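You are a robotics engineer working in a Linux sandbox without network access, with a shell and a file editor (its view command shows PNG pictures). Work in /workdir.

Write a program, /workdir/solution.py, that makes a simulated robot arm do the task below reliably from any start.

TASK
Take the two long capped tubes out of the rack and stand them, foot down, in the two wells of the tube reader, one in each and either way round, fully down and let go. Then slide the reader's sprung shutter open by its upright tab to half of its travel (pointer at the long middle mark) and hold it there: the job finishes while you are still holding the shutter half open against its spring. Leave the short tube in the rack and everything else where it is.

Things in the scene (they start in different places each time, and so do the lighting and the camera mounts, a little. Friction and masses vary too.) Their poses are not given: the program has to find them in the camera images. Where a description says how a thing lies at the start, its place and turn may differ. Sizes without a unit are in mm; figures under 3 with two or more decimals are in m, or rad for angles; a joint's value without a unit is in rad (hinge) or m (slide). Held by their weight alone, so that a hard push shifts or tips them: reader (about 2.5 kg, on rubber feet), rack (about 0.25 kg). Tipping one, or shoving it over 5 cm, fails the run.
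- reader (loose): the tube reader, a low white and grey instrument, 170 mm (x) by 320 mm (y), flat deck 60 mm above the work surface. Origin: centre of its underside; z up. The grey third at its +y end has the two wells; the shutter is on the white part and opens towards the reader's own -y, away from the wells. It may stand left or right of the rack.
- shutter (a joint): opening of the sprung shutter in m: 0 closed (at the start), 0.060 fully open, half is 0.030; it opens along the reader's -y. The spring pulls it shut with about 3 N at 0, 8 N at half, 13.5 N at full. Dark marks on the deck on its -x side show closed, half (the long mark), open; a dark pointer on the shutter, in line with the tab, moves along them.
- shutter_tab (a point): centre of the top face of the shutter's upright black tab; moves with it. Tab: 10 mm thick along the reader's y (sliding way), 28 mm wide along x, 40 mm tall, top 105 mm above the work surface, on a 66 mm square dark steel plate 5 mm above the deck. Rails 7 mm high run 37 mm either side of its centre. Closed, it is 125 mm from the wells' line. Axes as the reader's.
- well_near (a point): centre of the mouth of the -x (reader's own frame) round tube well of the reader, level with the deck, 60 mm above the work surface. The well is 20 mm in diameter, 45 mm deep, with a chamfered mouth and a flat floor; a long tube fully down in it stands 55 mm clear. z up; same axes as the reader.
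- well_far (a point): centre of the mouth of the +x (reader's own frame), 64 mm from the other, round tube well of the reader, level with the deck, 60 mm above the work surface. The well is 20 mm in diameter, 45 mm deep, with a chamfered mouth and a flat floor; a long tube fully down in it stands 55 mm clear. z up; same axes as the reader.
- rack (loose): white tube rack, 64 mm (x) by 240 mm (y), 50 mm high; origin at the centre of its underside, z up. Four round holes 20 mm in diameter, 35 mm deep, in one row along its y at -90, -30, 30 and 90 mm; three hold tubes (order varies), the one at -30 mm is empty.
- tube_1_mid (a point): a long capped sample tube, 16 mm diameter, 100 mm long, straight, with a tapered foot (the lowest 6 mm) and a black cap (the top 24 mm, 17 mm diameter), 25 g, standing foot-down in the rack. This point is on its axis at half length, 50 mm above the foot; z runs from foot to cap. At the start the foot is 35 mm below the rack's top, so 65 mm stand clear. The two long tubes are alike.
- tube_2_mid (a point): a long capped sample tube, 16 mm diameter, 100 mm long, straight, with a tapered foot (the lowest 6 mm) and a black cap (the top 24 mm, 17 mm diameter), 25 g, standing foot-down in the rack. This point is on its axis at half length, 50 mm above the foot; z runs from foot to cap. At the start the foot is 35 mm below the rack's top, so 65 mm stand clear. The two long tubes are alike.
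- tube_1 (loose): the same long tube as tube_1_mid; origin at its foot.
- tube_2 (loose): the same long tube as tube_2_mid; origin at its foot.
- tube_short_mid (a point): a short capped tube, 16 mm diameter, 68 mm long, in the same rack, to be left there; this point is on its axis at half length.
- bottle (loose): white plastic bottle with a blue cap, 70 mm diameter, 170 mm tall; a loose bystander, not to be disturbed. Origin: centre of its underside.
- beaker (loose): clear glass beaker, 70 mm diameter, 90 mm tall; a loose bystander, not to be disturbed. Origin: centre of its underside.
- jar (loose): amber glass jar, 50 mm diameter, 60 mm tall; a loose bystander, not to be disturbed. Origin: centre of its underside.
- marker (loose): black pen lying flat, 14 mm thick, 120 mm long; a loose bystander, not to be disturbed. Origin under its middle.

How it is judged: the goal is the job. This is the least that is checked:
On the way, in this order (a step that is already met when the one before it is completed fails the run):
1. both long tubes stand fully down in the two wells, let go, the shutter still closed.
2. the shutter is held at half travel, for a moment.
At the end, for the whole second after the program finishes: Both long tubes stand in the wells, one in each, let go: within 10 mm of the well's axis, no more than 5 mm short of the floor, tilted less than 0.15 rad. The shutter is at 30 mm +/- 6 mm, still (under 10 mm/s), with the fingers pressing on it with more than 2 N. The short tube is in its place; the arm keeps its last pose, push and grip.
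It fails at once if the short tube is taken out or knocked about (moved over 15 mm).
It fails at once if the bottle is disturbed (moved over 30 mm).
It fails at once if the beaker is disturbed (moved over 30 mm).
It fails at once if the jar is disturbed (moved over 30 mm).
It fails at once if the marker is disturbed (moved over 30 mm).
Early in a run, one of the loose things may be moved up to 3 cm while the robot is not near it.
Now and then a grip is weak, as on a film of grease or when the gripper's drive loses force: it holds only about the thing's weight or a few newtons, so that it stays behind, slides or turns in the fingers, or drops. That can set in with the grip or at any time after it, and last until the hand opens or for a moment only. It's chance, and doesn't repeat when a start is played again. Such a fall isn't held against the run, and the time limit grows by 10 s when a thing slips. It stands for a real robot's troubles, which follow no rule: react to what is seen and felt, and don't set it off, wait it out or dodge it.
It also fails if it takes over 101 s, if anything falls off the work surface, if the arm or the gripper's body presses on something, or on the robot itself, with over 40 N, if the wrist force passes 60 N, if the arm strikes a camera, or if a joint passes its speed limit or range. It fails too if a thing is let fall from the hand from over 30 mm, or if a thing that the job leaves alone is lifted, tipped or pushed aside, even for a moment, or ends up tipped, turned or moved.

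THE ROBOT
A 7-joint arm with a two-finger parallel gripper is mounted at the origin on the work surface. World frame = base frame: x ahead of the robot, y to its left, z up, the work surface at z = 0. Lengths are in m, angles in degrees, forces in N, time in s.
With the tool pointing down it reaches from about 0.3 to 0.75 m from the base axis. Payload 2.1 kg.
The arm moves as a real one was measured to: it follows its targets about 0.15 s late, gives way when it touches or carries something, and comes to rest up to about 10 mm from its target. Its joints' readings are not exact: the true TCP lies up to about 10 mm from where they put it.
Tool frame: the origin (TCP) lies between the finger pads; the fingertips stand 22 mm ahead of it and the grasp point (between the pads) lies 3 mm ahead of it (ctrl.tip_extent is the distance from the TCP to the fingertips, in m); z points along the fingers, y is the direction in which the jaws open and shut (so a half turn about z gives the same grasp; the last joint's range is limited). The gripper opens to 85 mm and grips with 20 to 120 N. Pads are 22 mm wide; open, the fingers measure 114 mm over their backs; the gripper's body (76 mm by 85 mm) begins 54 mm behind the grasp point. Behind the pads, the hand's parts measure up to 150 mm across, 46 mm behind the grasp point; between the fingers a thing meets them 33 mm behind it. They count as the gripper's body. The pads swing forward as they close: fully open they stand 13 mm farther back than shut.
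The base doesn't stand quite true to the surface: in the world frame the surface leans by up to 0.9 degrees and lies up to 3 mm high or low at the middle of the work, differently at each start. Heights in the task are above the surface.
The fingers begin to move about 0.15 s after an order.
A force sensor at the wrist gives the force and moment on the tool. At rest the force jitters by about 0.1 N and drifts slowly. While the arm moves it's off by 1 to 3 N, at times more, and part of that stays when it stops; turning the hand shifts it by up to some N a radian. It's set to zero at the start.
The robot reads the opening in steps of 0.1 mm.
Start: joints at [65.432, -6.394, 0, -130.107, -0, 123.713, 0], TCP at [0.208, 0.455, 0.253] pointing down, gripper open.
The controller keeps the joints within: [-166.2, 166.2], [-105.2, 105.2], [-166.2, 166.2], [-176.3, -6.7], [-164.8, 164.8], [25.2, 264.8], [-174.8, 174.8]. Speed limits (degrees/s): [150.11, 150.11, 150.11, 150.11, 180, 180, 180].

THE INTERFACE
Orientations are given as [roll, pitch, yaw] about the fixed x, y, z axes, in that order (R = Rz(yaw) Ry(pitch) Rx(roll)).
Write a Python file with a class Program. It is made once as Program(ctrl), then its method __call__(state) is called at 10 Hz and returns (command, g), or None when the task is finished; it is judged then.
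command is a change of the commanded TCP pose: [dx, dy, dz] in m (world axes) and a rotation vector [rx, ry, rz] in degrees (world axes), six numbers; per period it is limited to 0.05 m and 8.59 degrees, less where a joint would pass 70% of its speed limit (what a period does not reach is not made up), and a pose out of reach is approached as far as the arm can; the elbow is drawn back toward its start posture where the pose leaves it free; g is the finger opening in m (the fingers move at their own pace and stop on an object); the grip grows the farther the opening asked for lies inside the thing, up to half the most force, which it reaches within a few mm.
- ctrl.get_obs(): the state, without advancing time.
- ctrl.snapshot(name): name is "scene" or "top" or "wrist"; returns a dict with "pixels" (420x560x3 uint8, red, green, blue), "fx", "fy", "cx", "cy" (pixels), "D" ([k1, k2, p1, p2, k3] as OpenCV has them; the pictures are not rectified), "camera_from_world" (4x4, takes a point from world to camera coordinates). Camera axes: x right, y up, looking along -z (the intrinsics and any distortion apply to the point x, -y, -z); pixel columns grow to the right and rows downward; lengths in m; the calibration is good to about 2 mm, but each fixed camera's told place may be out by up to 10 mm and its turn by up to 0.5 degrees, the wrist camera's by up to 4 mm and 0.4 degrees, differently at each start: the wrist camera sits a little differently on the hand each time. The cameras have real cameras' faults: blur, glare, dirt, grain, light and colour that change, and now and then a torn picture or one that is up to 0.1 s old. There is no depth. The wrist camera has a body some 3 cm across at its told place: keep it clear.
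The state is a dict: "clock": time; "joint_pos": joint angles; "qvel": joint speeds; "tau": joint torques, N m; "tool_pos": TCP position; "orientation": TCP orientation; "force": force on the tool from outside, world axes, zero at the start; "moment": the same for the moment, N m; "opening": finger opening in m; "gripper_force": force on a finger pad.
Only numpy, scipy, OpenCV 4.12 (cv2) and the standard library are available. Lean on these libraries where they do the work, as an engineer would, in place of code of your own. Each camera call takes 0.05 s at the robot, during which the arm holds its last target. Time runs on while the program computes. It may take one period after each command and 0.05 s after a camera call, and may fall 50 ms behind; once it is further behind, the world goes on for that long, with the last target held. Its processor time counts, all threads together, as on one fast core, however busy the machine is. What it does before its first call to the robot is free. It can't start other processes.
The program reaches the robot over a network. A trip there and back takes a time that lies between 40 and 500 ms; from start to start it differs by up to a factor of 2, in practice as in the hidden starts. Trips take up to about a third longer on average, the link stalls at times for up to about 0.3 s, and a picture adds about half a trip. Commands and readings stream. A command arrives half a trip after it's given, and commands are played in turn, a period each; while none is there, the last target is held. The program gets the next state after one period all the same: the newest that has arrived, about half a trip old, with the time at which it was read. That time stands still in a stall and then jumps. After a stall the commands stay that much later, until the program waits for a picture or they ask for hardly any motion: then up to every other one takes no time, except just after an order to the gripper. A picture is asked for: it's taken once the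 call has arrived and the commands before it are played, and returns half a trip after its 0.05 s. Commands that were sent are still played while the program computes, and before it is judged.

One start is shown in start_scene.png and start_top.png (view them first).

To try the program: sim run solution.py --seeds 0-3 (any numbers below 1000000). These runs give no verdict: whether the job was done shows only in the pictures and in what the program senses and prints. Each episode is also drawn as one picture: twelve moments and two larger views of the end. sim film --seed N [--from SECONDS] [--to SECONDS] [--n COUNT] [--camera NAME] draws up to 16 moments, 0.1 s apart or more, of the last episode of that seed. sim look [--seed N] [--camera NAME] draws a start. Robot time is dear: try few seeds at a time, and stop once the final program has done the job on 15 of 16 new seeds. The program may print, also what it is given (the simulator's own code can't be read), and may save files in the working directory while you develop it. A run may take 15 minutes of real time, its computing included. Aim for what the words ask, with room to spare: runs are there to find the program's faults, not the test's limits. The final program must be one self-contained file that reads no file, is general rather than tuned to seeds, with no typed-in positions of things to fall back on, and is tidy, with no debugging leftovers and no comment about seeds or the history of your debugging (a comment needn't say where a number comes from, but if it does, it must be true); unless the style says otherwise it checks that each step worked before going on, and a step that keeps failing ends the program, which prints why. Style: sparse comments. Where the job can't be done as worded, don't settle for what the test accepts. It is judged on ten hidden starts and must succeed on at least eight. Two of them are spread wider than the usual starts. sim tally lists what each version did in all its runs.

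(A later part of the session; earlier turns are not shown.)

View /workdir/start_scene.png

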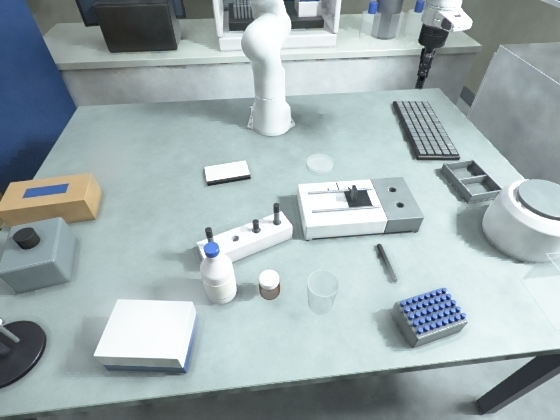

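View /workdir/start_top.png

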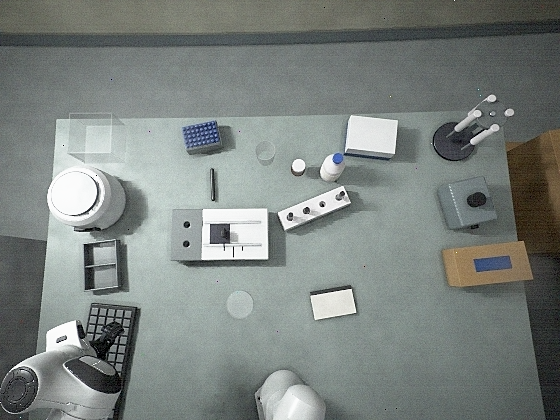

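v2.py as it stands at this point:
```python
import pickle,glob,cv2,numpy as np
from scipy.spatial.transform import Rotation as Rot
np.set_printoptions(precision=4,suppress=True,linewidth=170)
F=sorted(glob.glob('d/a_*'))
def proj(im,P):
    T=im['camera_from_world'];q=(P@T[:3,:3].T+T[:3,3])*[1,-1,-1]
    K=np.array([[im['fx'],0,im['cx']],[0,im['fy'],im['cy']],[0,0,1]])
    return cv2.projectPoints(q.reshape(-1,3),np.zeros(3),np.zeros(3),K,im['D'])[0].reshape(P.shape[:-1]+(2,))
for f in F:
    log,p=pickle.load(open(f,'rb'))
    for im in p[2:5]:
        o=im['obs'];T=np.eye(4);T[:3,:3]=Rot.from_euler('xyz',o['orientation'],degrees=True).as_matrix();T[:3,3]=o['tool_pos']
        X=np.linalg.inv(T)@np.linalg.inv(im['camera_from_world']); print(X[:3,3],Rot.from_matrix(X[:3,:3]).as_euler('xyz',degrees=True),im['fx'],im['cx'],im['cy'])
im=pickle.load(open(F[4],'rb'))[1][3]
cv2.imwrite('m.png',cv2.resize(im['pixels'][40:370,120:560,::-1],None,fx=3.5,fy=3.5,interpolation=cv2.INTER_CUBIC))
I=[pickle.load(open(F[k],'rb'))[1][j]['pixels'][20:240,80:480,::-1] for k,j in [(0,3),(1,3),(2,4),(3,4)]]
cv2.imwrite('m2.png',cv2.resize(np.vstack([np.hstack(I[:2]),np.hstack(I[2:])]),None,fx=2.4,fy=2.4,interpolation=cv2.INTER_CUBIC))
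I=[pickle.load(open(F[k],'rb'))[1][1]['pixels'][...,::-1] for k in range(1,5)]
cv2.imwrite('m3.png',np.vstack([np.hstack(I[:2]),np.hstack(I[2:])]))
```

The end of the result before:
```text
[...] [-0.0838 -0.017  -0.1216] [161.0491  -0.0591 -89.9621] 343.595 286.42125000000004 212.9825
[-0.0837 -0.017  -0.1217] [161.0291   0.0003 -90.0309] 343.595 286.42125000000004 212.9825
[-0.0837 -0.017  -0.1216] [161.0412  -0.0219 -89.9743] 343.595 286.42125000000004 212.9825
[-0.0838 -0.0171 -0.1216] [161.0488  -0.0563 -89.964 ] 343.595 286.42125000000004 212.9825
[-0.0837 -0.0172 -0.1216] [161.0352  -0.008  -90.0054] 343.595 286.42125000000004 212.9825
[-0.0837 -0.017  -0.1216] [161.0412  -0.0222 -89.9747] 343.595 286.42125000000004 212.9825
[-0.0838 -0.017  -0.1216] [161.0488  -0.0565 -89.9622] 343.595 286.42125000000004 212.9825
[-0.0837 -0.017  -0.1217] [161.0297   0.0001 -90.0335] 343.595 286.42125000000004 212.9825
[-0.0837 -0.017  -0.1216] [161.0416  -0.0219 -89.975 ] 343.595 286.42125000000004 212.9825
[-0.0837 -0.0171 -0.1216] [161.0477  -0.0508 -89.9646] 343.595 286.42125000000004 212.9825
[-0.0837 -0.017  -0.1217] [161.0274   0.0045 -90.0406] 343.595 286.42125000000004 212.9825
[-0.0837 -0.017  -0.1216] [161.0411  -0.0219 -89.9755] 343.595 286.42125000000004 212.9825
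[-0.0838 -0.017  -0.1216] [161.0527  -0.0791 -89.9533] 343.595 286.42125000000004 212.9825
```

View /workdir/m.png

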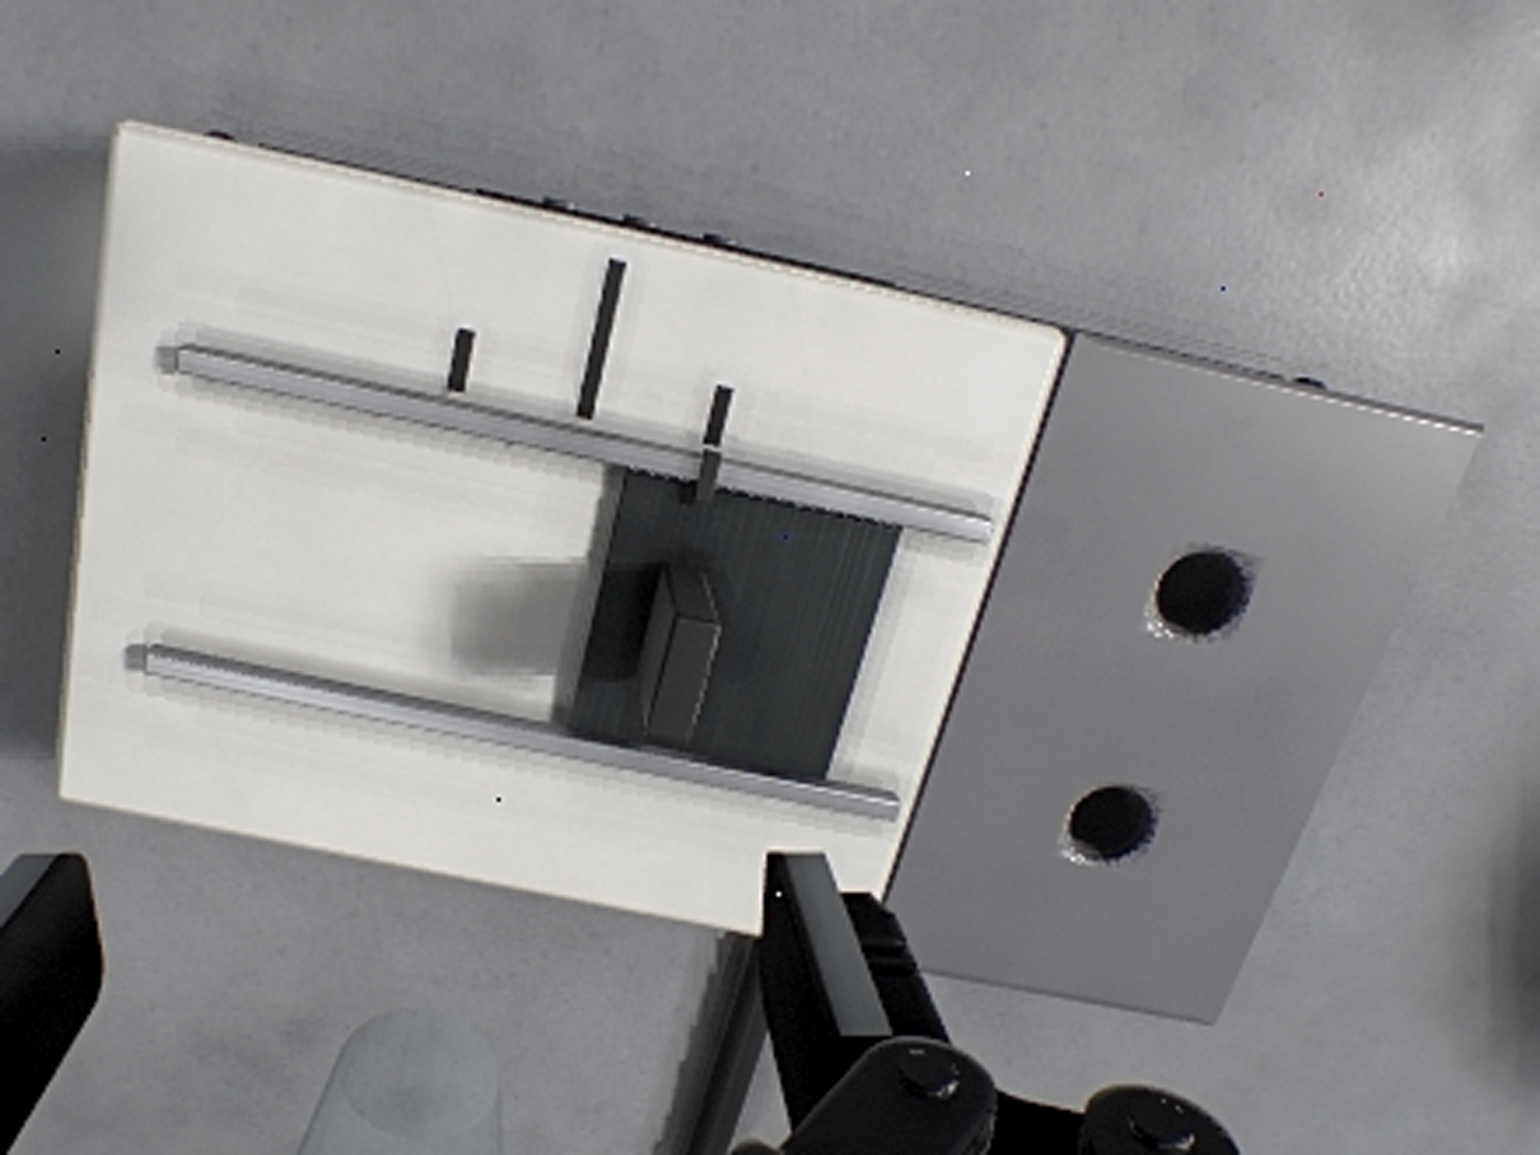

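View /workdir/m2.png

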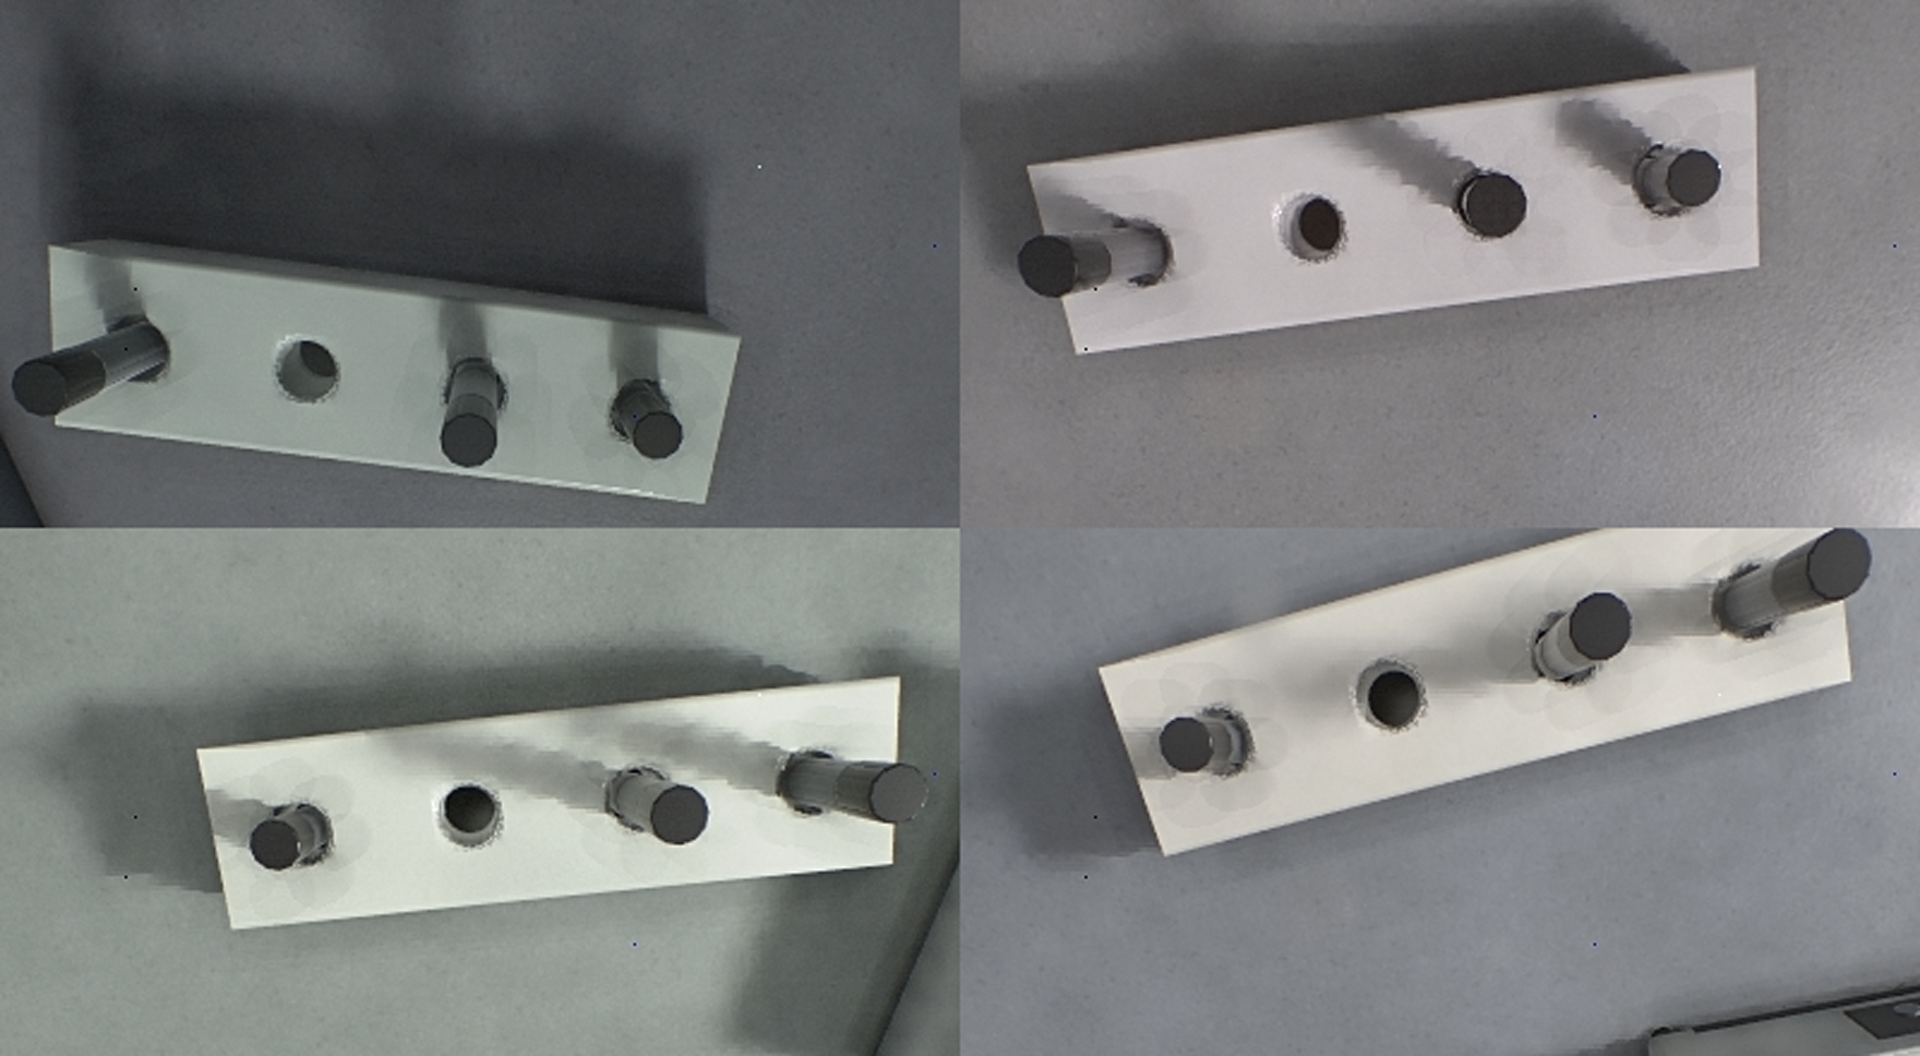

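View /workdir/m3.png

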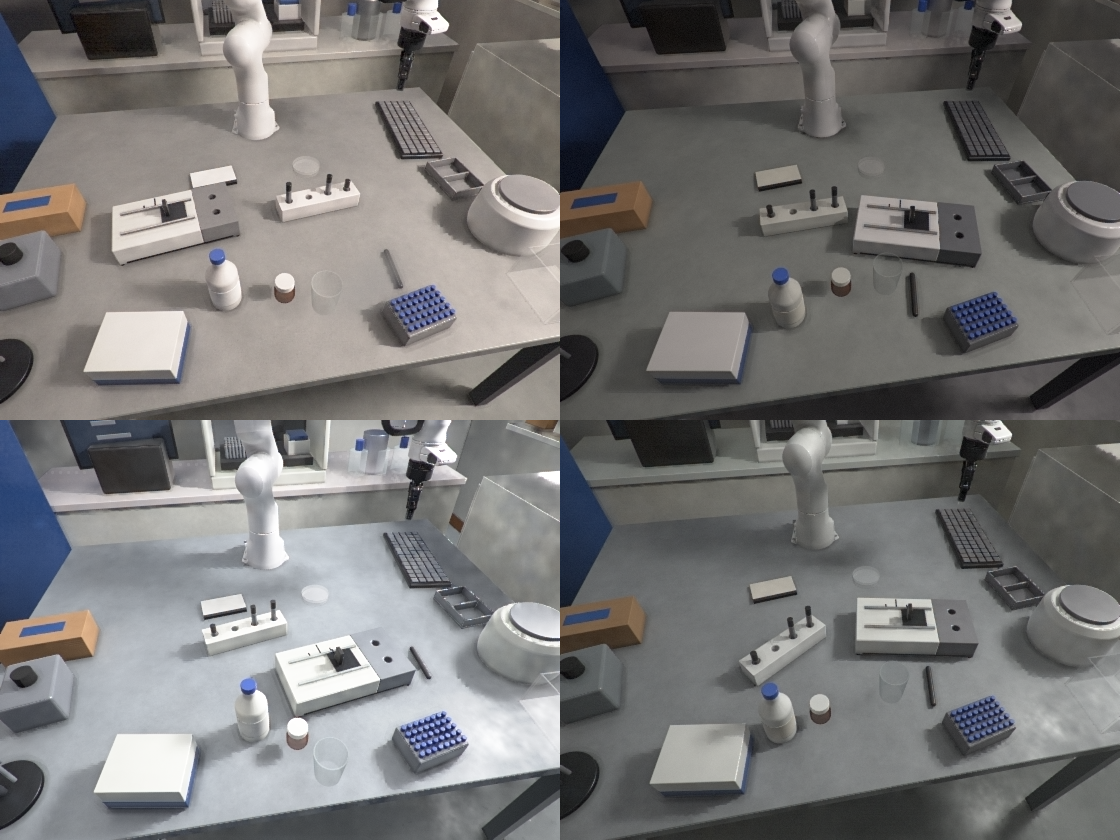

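```bash
cd /workdir; cat > v3.py <<'E'
exec(open('v2.py').read().split('for f in F')[0])
from scipy.optimize import least_squares
im=pickle.load(open(F[4],'rb'))[1][3]
def px(a): return (np.array(a)+.5)/3.5-.5+[120,40]
C=px([[118,131],[1483,433],[1214,1022],[60,795]])
P=np.array([[-85,-160,60],[-85,160,60],[85,160,60],[85,-160,60]])*1e-3
def W(x,P): return Rot.from_rotvec(x[3:]).apply(P)+x[:3]
r=least_squares(lambda x:np.r_[(proj(im,W(x,P))-C).ravel(),x[3:5]*30],[.5,.1,0,0,0,0]);print(r.x,r.fun)
def back(u,z):
    return least_squares(lambda q:proj(im,W(r.x,np.array([[q[0],q[1],z]])))[0]-px(u),[0,0]).x*1e3
for n,u,z in [('bound',[1068,335],60),('bound',[887,900],60),('w',[1201,593],60),('w',[1112,822],60),('longtop',[617,260],60),('longbot',[585,417],60),('l',[609,259],60),('r',[627,261],60),('opentop',[466,330],60),('openbot',[456,390],60),('cltop',[724,387],60),('clbot',[714,444],60),('ptr',[712,452],69),('ptr',[704,500],69),('rail',[180,346],67),('rail',[177,363],67),('rail',[992,518],67),('rail',[990,532],67),('rail2',[150,650],67),('rail2',[147,672],67),('rail2',[898,800],67),('rail2',[894,820],67),('plate',[626,470],65),('plate',[902,528],65),('plate',[828,778],65),('plate',[570,735],65),('tab',[679,617],105),('tab',[720,623],105),('tab',[692,742],105),('tab',[650,735],105)]:
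    print(n,back(u,z*1e-3).round(1))
p=pickle.load(open(F[0],'rb'))[1]
I=[q['pixels'][250:380,90:400,::-1] for q in (p[2],p[6],p[7],p[8],pickle.load(open(F[1],'rb'))[1][3],pickle.load(open(F[2],'rb'))[1][4])]
M=np.vstack([np.hstack(I[:2]),np.hstack(I[2:4]),np.hstack(I[4:])])
cv2.imwrite('m.png',cv2.resize(((M/255.)**.6*255).astype('u1'),None,fx=3,fy=3,interpolation=cv2.INTER_CUBIC))
o=p[2]['obs'];R=Rot.from_euler('xyz',o['orientation'],degrees=True)
for g,z in ((.085,.009),(0,.022),(.035,.021)):
  print(g,proj(p[2],R.apply([[-.011,g/2,z],[-.011,-g/2,z],[.011,g/2,z],[.011,-g/2,z]])+o['tool_pos']))
E
python3 v3.py
```

View /workdir/m.png

```text
[ 0.561   0.1867  0.0011  0.0112  0.0028 -0.1919] [-0.1897 -0.7629 -0.0596 -0.582  -0.8415  0.8267  1.1049  0.7755  0.3358  0.0831]
bound [-85.5  58.9]
bound [66.1 60.8]
w [-33.5 110.8]
w [ 30.8 111.3]
longtop [-79.9 -45.3]
longbot [-43.5 -45. ]
l [-79.7 -47.1]
r [-80.2 -43. ]
opentop [-57.5 -75.9]
openbot [-43.4 -75.7]
cltop [-57.2 -14.9]
clbot [-43.7 -14. ]
ptr [-43.4 -15. ]
ptr [-32.  -14.2]
rail [ -41.4 -138.7]
rail [ -37.4 -139. ]
rail [-41.8  52.7]
rail [-38.5  53.2]
rail2 [  34.3 -138.5]
rail2 [  40.4 -138.7]
rail2 [33.5 52.4]
rail2 [39.2 53.1]
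plate [-34.3 -33.1]
plate [-34.6  33.5]
plate [32.3 34.1]
plate [ 34.8 -32.1]
tab [-14.6 -17.7]
tab [-15.2  -9.1]
tab [12.4 -8.4]
tab [ 12.8 -17.6]
0.085 [[148.8837 273.5899]
 [345.732  274.1377]
 [155.4201 316.4458]
 [342.8135 317.1362]]
0 [[249.8396 260.3375]
 [249.8396 260.3375]
 [251.4636 300.8598]
 [251.4636 300.8598]]
0.035 [[211.9375 261.1951]
 [287.465  261.3881]
 [215.2671 301.8501]
 [287.3936 302.1122]]
```

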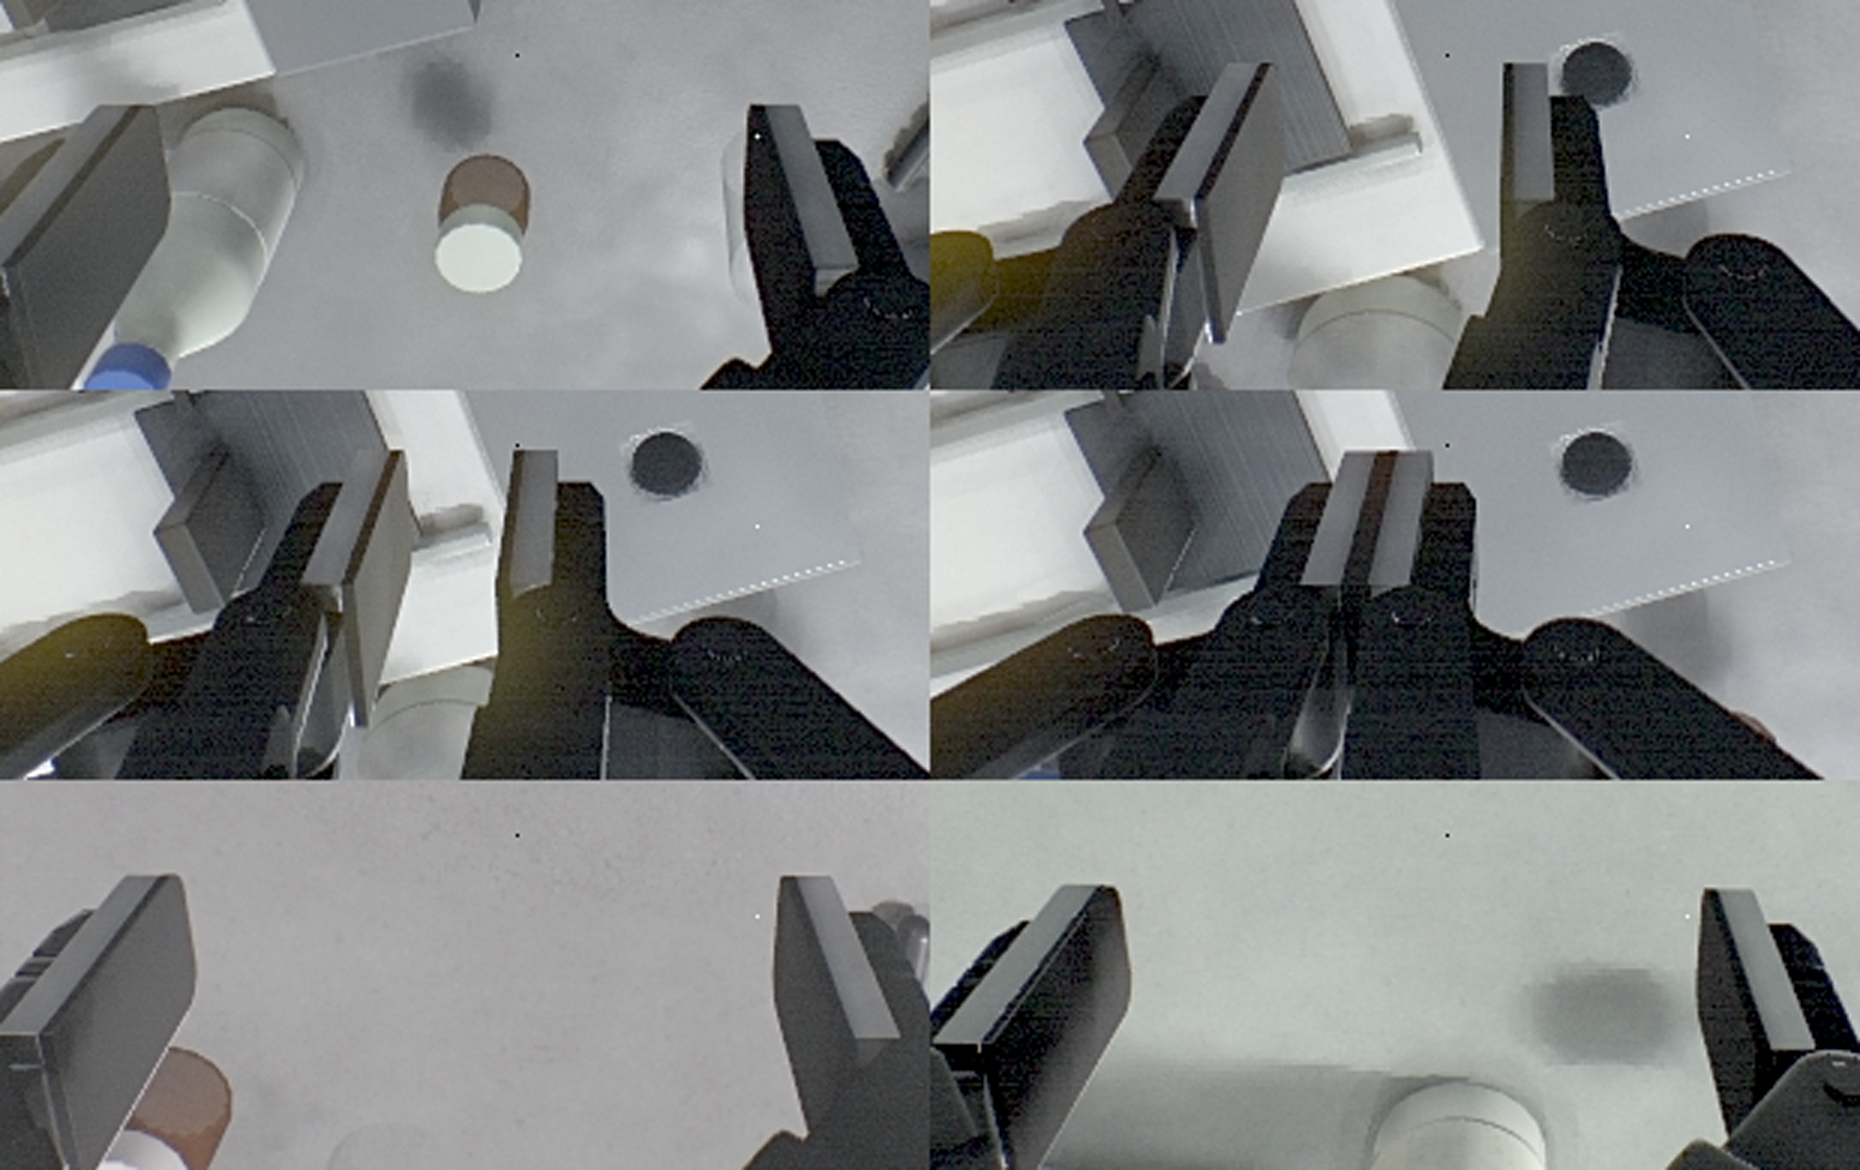

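```bash
cd /workdir; cat > vis.py <<'E'
"""Move the two long tubes from the rack to the reader, then hold its shutter half open."""
from collections import namedtuple

import cv2
import numpy as np
from scipy.ndimage import maximum_filter
from scipy.optimize import least_squares
from scipy.spatial.transform import Rotation as Rot

cv2.setNumThreads(1)

MM = 1e-3
X, Y, Z = np.eye(3)
DOWN = Rot.from_euler("x", 180, degrees=True)

DECK, RACK_TOP = 60 * MM, 50 * MM
WELLS = np.array([[32, 110, 60], [-32, 110, 60]]) * MM
HOLES = np.array([[0, y, 50] for y in (-90, -30, 30, 90)]) * MM
WELL_DEPTH, HOLE_DEPTH = 45 * MM, 35 * MM
TAB = np.array([0, -15, 105]) * MM
HALF_TRAVEL = 30 * MM
LONG, SHORT, CAP = 100 * MM, 68 * MM, 24 * MM
CAP_RADIUS, BODY_RADIUS = 8.5 * MM, 8 * MM
FINGER_ROW = 258  # the fingers hide things below this row of the wrist picture


def unit(v):
    return v / np.maximum(np.linalg.norm(v, axis=-1, keepdims=True), 1e-12)


def turn(degrees):
    return Rot.from_euler("z", degrees, degrees=True)


class Pose(namedtuple("Pose", "p R")):
    def __call__(self, points):
        return self.R.apply(points) + self.p

    def __matmul__(self, other):
        return Pose(self(other.p), self.R * other.R)

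    def inv(self):
        return Pose(-self.R.inv().apply(self.p), self.R.inv())

    @property
    def up(self):
        return self.R.apply(Z)

    @property
    def yaw(self):
        x = self.R.apply(X)
        return np.degrees(np.arctan2(x[1], x[0]))


# An edge model is an (n, 3, 3) array: point, tangent, direction to the brighter side (or zero).
def line(a, b, bright, step=5 * MM):
    a, b = np.array(a, float), np.array(b, float)
    n = max(2, round(np.linalg.norm(b - a) / step))
    points = a + (np.arange(n)[:, None] + 0.5) / n * (b - a)
    return np.stack(np.broadcast_arrays(points, unit(b - a), bright), axis=1)


def ring(centre, radius, axis=Z, n=24):
    u = unit(np.cross(axis, np.eye(3)[np.argmin(np.abs(axis))]))
    angle = np.arange(n)[:, None] * 2 * np.pi / n
    out = np.cos(angle) * u + np.sin(angle) * np.cross(axis, u)
    return np.stack([centre + radius * out, np.cross(axis, out), out], axis=1)


def along_x(x0, x1, y, z, sign, step=5):
    return line(np.array([x0, y, z]) * MM, np.array([x1, y, z]) * MM, sign * Y, step * MM)


def along_y(x, y0, y1, z, sign, step=5):
    return line(np.array([x, y0, z]) * MM, np.array([x, y1, z]) * MM, sign * X, step * MM)


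def placed(edges, pose):
    out = edges @ pose.R.as_matrix().T
    out[:, 0] += pose.p
    return out


def reader_edges():
    parts = [along_y(-85, -155, 55, 60, 1), along_y(85, -155, 55, 60, -1),
             along_x(-80, 80, -160, 60, 1), along_x(-80, 80, 59.5, 60, -1, 3)]
    for y, x in ((-15, -57), (-45, -79), (-75, -57)):
        parts += [along_x(x, -45, y - 2, 60, -1, 2), along_x(x, -45, y + 2, 60, 1, 2)]
    return np.concatenate(parts + [ring(well, 10 * MM, n=32) for well in WELLS])


def shutter_edges():
    return np.concatenate([along_x(-31, 31, 33, 65, 1, 3), along_x(-31, 31, -33, 65, -1, 3),
                           along_x(-43, -34, -17, 69, -1, 1), along_x(-43, -34, -13, 69, 1, 1)])


def rack_edges():
    return np.concatenate([along_y(-32, -118, 118, 50, 1), along_y(32, -118, 118, 50, -1),
                           along_x(-30, 30, -120, 50, 1, 2), along_x(-30, 30, 120, 50, -1, 2)])


Model = namedtuple("Model", "name height edges pattern")
READER = Model("reader", DECK, reader_edges(), np.concatenate([reader_edges(), shutter_edges()]))
RACK = Model("rack", RACK_TOP, rack_edges(),
             np.concatenate([rack_edges()] + [ring(hole, 10 * MM, n=12) for hole in HOLES]))


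def camera_pose(shot):
    """The camera's pose in the world, with OpenCV's axes."""
    world = np.linalg.inv(shot["camera_from_world"])
    return Pose(world[:3, 3], Rot.from_matrix(world[:3, :3]) * DOWN)


def gradient(grey, sigma, soft):
    """Gradient directions, with lengths that saturate at 1 on clear edges."""
    blurred = cv2.GaussianBlur(grey, (0, 0), sigma)
    g = np.dstack([cv2.Sobel(blurred, -1, 1, 0), cv2.Sobel(blurred, -1, 0, 1)]) / 8
    return g / np.sqrt((g * g).sum(axis=2, keepdims=True) + soft ** 2)


def sample(image, uv):
    return cv2.remap(image, uv.astype(np.float32), None, cv2.INTER_LINEAR,
                     borderMode=cv2.BORDER_REPLICATE)


class View:
    """An undistorted picture and the pose it was taken from."""

    def __init__(self, shot, camera, hand=None):
        self.K = np.array([[shot["fx"], 0, shot["cx"]], [0, shot["fy"], shot["cy"]], [0, 0, 1]])
        grey = cv2.cvtColor(shot["pixels"], cv2.COLOR_RGB2GRAY)
        size = grey.shape[::-1]
        maps = cv2.initUndistortRectifyMap(self.K, shot["D"], None, self.K, size, cv2.CV_32FC1)
        grey = cv2.remap(grey, *maps, cv2.INTER_CUBIC, borderMode=cv2.BORDER_REPLICATE)
        self.grey = grey.astype(np.float32) * np.float32(128 / max(grey.mean(), 20))
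        self.camera, self.hand = camera, hand
        self.rows = size[1] - 4 if hand is None else FINGER_ROW
        inverse = camera.inv()
        self.P = self.K @ np.c_[inverse.R.as_matrix(), inverse.p]

    def project(self, points):
        q = points @ self.P[:, :3].T + self.P[:, 3]
        return q[..., :2] / np.maximum(q[..., 2:], 1e-3)

    def sees(self, uv, rows=None):
        limit = (self.grey.shape[1] - 5, rows or self.rows)
        return np.all((uv > 4) & (uv < limit), axis=-1)

    def normals(self, edges):
        """Pixels of the edge points, their normals, and whether these point to the bright side."""
        uv = self.project(edges[:, 0])
        tangent, bright = (self.project(edges[:, 0] + 1e-4 * edges[:, k]) - uv for k in (1, 2))
        normal = unit(tangent[:, ::-1] * [1, -1])
        side = np.sign((normal * bright).sum(axis=1))
        return uv, normal * np.where(side < 0, -1, 1)[:, None], side != 0

    def find_edges(self, edges, reach, rows=None):
        """Search along the normals: which points met an edge, where, and their normals."""
        uv, normal, signed = self.normals(edges)
        steps = np.arange(-reach - 1.5, reach + 1.6, 0.5)
        grid = uv[:, None] + steps[:, None] * normal[:, None]
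        across = normal[:, None, ::-1] * [1, -1]
        profile = sum(sample(self.grey, grid + k * across) for k in (-1, 0, 1)) / 3
        slope = (profile[:, 4:] + profile[:, 3:-1] - profile[:, 1:-3] - profile[:, :-4]) / 3
        slope = np.where(signed[:, None], slope, np.abs(slope))
        steps = steps[2:-2]
        peak = (slope[:, 1:-1] >= slope[:, :-2]) & (slope[:, 1:-1] > slope[:, 2:])
        worth = np.where(peak, slope[:, 1:-1], 0) / (1 + (steps[1:-1] / reach) ** 2)
        best = worth.argmax(axis=1) + 1
        left, mid, right = (slope[np.arange(len(uv)), best + k] for k in (-1, 0, 1))
        shift = steps[best] + 0.25 * (right - left) / np.maximum(2 * mid - left - right, 1e-6)
        seen = self.sees(uv, rows)
        found = seen & (worth.max(axis=1) > 0) & (mid > 2.5)
        return seen, found, uv + shift[:, None] * normal, normal

    def plan_view(self, corner, shape, cell, height):
        """The picture as seen from above on a level plane (columns: x, rows: y), and its mask."""
        plane = np.array([[cell, 0, corner[0]], [0, cell, corner[1]], [0, 0, height], [0, 0, 1]])
        mask = np.zeros_like(self.grey)
        mask[4:self.rows, 4:-4] = 1
        return [cv2.warpPerspective(image, self.P @ plane, shape,
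                                    flags=cv2.INTER_LINEAR | cv2.WARP_INVERSE_MAP)
                for image in (self.grey, mask)]


def fit(views, shape, start, sigma, reaches=(8, 4, 2), rows=None):
    """Fit the edge model shape(x, view) to the views, with a prior of sigma about start.

    Returns x and the share of the visible model that lies on edges.
    """
    start, sigma = np.array(start, float), np.array(sigma, float)
    x = start
    for reach in reaches:
        matches = [view.find_edges(shape(x, view), reach, rows) for view in views]

        def misses(y):
            return np.concatenate([
                ((view.project(shape(y, view)[found, 0]) - uv[found]) * normal[found]).sum(axis=1)
                for view, (_, found, uv, normal) in zip(views, matches)])

        def cost(u):
            miss, scale = misses(start + u * sigma), reach / 4
            return np.r_[np.sign(miss) * scale * np.sqrt(np.log1p((miss / scale) ** 2)), u]

        x = start + sigma * least_squares(cost, (x - start) / sigma, method="lm", max_nfev=60,
                                          ftol=1e-4, xtol=1e-4).x
    seen = sum(match[0].sum() for match in matches)
    return x, np.sum(np.abs(misses(x)) < 1) / max(seen, len(shape(x, views[0])) / 3)


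def search(model, views, centre, half, yaws, cell, avoid=None):
    """Best level placement of the model's pattern within a window on the work surface."""
    margin = int(np.linalg.norm(model.pattern[:, 0, :2], axis=1).max() / cell) + 2
    count = np.round(np.array(half) / cell).astype(int)
    corner = np.array(centre[:2]) - (count + margin) * cell
    shape = tuple(int(n) for n in 2 * (count + margin) + 1)
    fields = []
    for view in views:
        plan, mask = view.plan_view(corner, shape, cell, model.height)
        fields.append(gradient(plan, 1.0, 4.0) * cv2.erode(mask, np.ones((7, 7)))[..., None])
    grid = np.dstack(np.meshgrid(*(centre[k] + np.arange(-count[k], count[k] + 1) * cell for k in (0, 1))))
    allowed = 1 if avoid is None else ~avoid(grid)
    best = (-np.inf, None)
    for yaw in yaws:
        edges = placed(model.pattern, Pose(np.zeros(3), turn(yaw)))
        col, row = (np.round(edges[:, 0, :2] / cell).astype(int) + margin).T
        template = np.zeros((2 * margin + 1, 2 * margin + 1, 2), np.float32)
        np.add.at(template, (row, col), edges[:, 2, :2] / len(edges))
        scores = [cv2.matchTemplate(field, template, cv2.TM_CCORR) for field in fields]
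        if len(views) > 1:
            # The cameras disagree by a centimetre or so.
            scores = [maximum_filter(score, 5) + 0.1 * score for score in scores]
        score = np.mean(scores, axis=0) * allowed
        at = np.unravel_index(score.argmax(), score.shape)
        if score[at] > best[0]:
            best = (score[at], Pose(np.r_[grid[at], 0], turn(yaw)))
    return best


def refine(model, view, guess):
    def moved(x):
        return Pose(guess.p + x[:3], Rot.from_rotvec(x[3:]) * guess.R)

    x, share = fit([view], lambda x, _: placed(model.edges, moved(x)), np.zeros(6),
                   [0.02, 0.02, 0.006, 0.008, 0.008, 0.1])
    return moved(x), share


def locate(model, view, guess):
    """Pose of a thing that is within 5 cm of the guess, and the quality of the fit."""
    _, rough = search(model, [view], guess.p, (0.05, 0.05), guess.yaw + np.arange(-12, 13, 2), 2.5 * MM)
    return refine(model, view, rough)


def cap_edges(top, axis, eye, facing):
    """Outline of a cap; axis runs from foot to cap, facing marks the rim nearer to the eye."""
    side = unit(np.cross(axis, eye - top))
    sides = [line(top + k * CAP_RADIUS * side, top + k * CAP_RADIUS * side - CAP * axis, k * side, 3 * MM)
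             for k in (-1, 1)]
    return np.concatenate([ring(top, CAP_RADIUS, axis)[~facing],
                           ring(top - CAP * axis, CAP_RADIUS, axis)[facing]] + sides)
E
cat > off.py <<'E'
import pickle,glob,time
from vis import *
np.set_printoptions(precision=4,suppress=True,linewidth=170)
def draw(view,E,img=None,s=2,c=(0,0,255)):
    if img is None: img=cv2.cvtColor(cv2.resize(np.clip(view.grey*.9,0,255).astype('u1'),None,fx=s,fy=s,interpolation=cv2.INTER_CUBIC),cv2.COLOR_GRAY2BGR)
    for u in view.project(E[:,0]):
        if np.abs(u).max()<2000: cv2.circle(img,tuple(np.round((u+.5)*s-.5).astype(int)),1,c,-1)
    return img
if __name__=='__main__':
  rows=[]
  for f in sorted(glob.glob('d/a_*')):
    log,p=pickle.load(open(f,'rb'))
    V=[View(s,camera_pose(s),1 if s['name']=='wrist' else None) for s in p]
    t=time.process_time()
    for m in (READER,RACK):
        for vs in ([V[0]],[V[1]],[V[2]],V[:3]):
            t=time.process_time()
            sc,P=search(m,vs,(.55,0),(.25,.45),np.arange(-60,61,4),.005); print(m.name,len(vs),round(sc,2),P.p,round(P.yaw),round(time.process_time()-t,2))
        best=None
        for v in V[2:5]:
            t=time.process_time();Q,sh=locate(m,v,P); print('    ',Q.p,Q.R.as_euler('xyz',degrees=True),round(sh,2),round(time.process_time()-t,2))
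            if v is not V[2] and abs(v.camera.p[1]-P.p[1])<.14: best=draw(v,placed(m.pattern,Q),s=1.5)
        rows.append(best if best is not None else draw(V[2],placed(m.pattern,P),s=1.5))
  cv2.imwrite('m.png',np.vstack([np.hstack(rows[i:i+2])[:440] for i in range(0,10,2)]))
E
python3 off.py
```

View /workdir/m.png

```text
reader 1 0.84 [ 0.585 -0.175  0.   ] 16 0.83
reader 1 0.78 [ 0.6  -0.19  0.  ] 16 0.79
reader 1 0.52 [ 0.63  -0.225  0.   ] 16 0.85
reader 3 0.61 [ 0.595 -0.18   0.   ] 16 2.41
     [ 0.6271 -0.2172  0.0112] [-0.4749  0.0565 16.4713] 0.88 0.33
     [ 0.57   -0.142  -0.0125] [ 0.1236  0.0331 16.0633] 0.52 0.35
     [ 0.6187 -0.214   0.0089] [ 0.2865 -0.0406 16.2779] 0.67 0.36
rack 1 0.93 [0.51  0.135 0.   ] -8 0.8
rack 1 0.81 [0.53 0.12 0.  ] -8 0.83
rack 1 0.9 [0.525 0.105 0.   ] -8 0.85
rack 3 0.85 [0.52  0.125 0.   ] -8 2.43
     [0.5269 0.1059 0.0005] [ 0.2231  0.2568 -6.6157] 1.0 0.27
     [0.5275 0.1116 0.0061] [-0.1978  0.5858 -6.3924] 0.82 0.25
     [0.519  0.1105 0.0001] [-0.0653  0.0108 -6.2729] 1.0 0.23
reader 1 0.8 [ 0.49 -0.27  0.  ] 8 0.81
reader 1 0.79 [ 0.475 -0.27   0.   ] 8 0.78
reader 1 0.53 [ 0.515 -0.28   0.   ] 12 0.81
reader 3 0.72 [ 0.49 -0.27  0.  ] 8 2.46
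     [ 0.509  -0.2791  0.0073] [-0.4739  0.2606 10.006 ] 0.75 0.4
     [ 0.5375 -0.27    0.    ] [ 0.  0. 10.] 0.0 0.32
     [ 0.5058 -0.2749  0.0093] [-0.6709  0.6645 10.5445] 0.72 0.39
rack 1 0.77 [0.475 0.14  0.   ] 8 0.78
rack 1 0.82 [0.46 0.14 0.  ] 4 0.73
rack 1 0.93 [0.47  0.125 0.   ] 8 0.82
rack 3 0.89 [0.47  0.135 0.   ] 8 2.53
     [ 0.4695  0.1238 -0.0002] [-0.0622  0.0423  7.8172] 0.97 0.27
     [0.471  0.1285 0.0048] [-0.4173  0.0022  8.1452] 0.92 0.29
     [0.4624 0.1266 0.0024] [-0.0592  0.1525  8.2779] 0.98 0.3
reader 1 0.37 [0.57 0.2  0.  ] -16 0.98
reader 1 0.82 [0.575 0.195 0.   ] -16 0.94
reader 1 0.72 [0.58  0.215 0.   ] -16 0.87
reader 3 0.68 [0.575 0.205 0.   ] -16 2.65
     [ 0.5843  0.2197 -0.0097] [ -0.3933  -0.9462 -15.8124] 0.89 0.35
     [ 0.5831  0.2244 -0.0059] [  0.6734  -0.2719 -15.4772] 0.91 0.28
     [ 0.5555  0.189  -0.0002] [  0.0049  -0.0027 -14.8549] 0.3 0.29
rack 1 0.74 [ 0.475 -0.095  0.   ] 4 0.69
rack 1 0.85 [ 0.48 -0.1   0.  ] 4 0.75
rack 1 0.91 [ 0.495 -0.11   0.   ] 4 0.72
rack 3 0.88 [ 0.485 -0.1    0.   ] 4 2.23
     [ 0.4958 -0.1064  0.0039] [-0.2615 -0.0263  4.8599] 1.0 0.23
     [ 0.4971 -0.0822 -0.0001] [-0.0365  0.0044  5.2108] 0.89 0.25
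     [ 0.4912 -0.1052 -0.0004] [-0.3101 -0.0772  5.2463] 0.94 0.27
reader 1 0.84 [0.635 0.135 0.   ] 12 0.89
reader 1 0.8 [0.645 0.135 0.   ] 8 0.93
reader 1 0.44 [0.655 0.13  0.   ] 12 0.87
reader 3 0.74 [0.645 0.135 0.   ] 12 2.37
     [ 0.656   0.1285 -0.0011] [ 0.1062  0.0211 10.2388] 0.94 0.34
     [0.6549 0.1333 0.0053] [-0.0785  0.1134 10.6587] 0.71 0.32
     [ 0.6479  0.1341 -0.001 ] [-0.0494  0.0243 10.9558] 0.56 0.29
rack 1 0.97 [ 0.445 -0.11   0.   ] 12 0.67
rack 1 0.88 [ 0.455 -0.105  0.   ] 12 0.71
rack 1 0.88 [ 0.45  -0.125  0.   ] 12 0.71
rack 3 0.99 [ 0.45 -0.11  0.  ] 12 2.12
     [ 0.4517 -0.1188  0.0088] [-0.7603 -0.091  13.0116] 1.0 0.3
     [ 0.449  -0.0952  0.0046] [ 0.027   0.0212 13.293 ] 0.88 0.25
     [ 0.4472 -0.1178  0.0048] [-0.2719 -0.0604 13.4757] 0.93 0.29
reader 1 0.83 [0.545 0.215 0.   ] -12 0.86
reader 1 0.81 [0.545 0.225 0.   ] -12 0.82
reader 1 0.83 [0.555 0.18  0.   ] -12 0.81
reader 3 0.65 [0.555 0.22  0.   ] -12 2.24
     [ 0.5598  0.1811 -0.0049] [ -0.3298  -0.4945 -11.6891] 0.91 0.34
     [0.5592 0.1862 0.0015] [  0.2901   0.0904 -11.1982] 0.91 0.35
     [0.5512 0.1858 0.0002] [ -0.0111  -0.0248 -10.803 ] 0.38 0.29
rack 1 0.91 [ 0.555 -0.14   0.   ] 36 0.56
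rack 1 0.81 [ 0.56  -0.135  0.   ] 36 0.61
rack 1 0.77 [ 0.57 -0.16  0.  ] 36 0.69
rack 3 0.88 [ 0.56  -0.145  0.   ] 36 2.05
     [ 0.5627 -0.1509  0.0237] [-0.9919  0.0776 35.5771] 0.66 0.25
     [ 0.5356 -0.1063  0.0011] [ 0.0073  0.0087 29.1147] 0.11 0.26
     [ 0.5646 -0.1559 -0.0003] [-0.0893  0.0111 36.1139] 1.0 0.28
```

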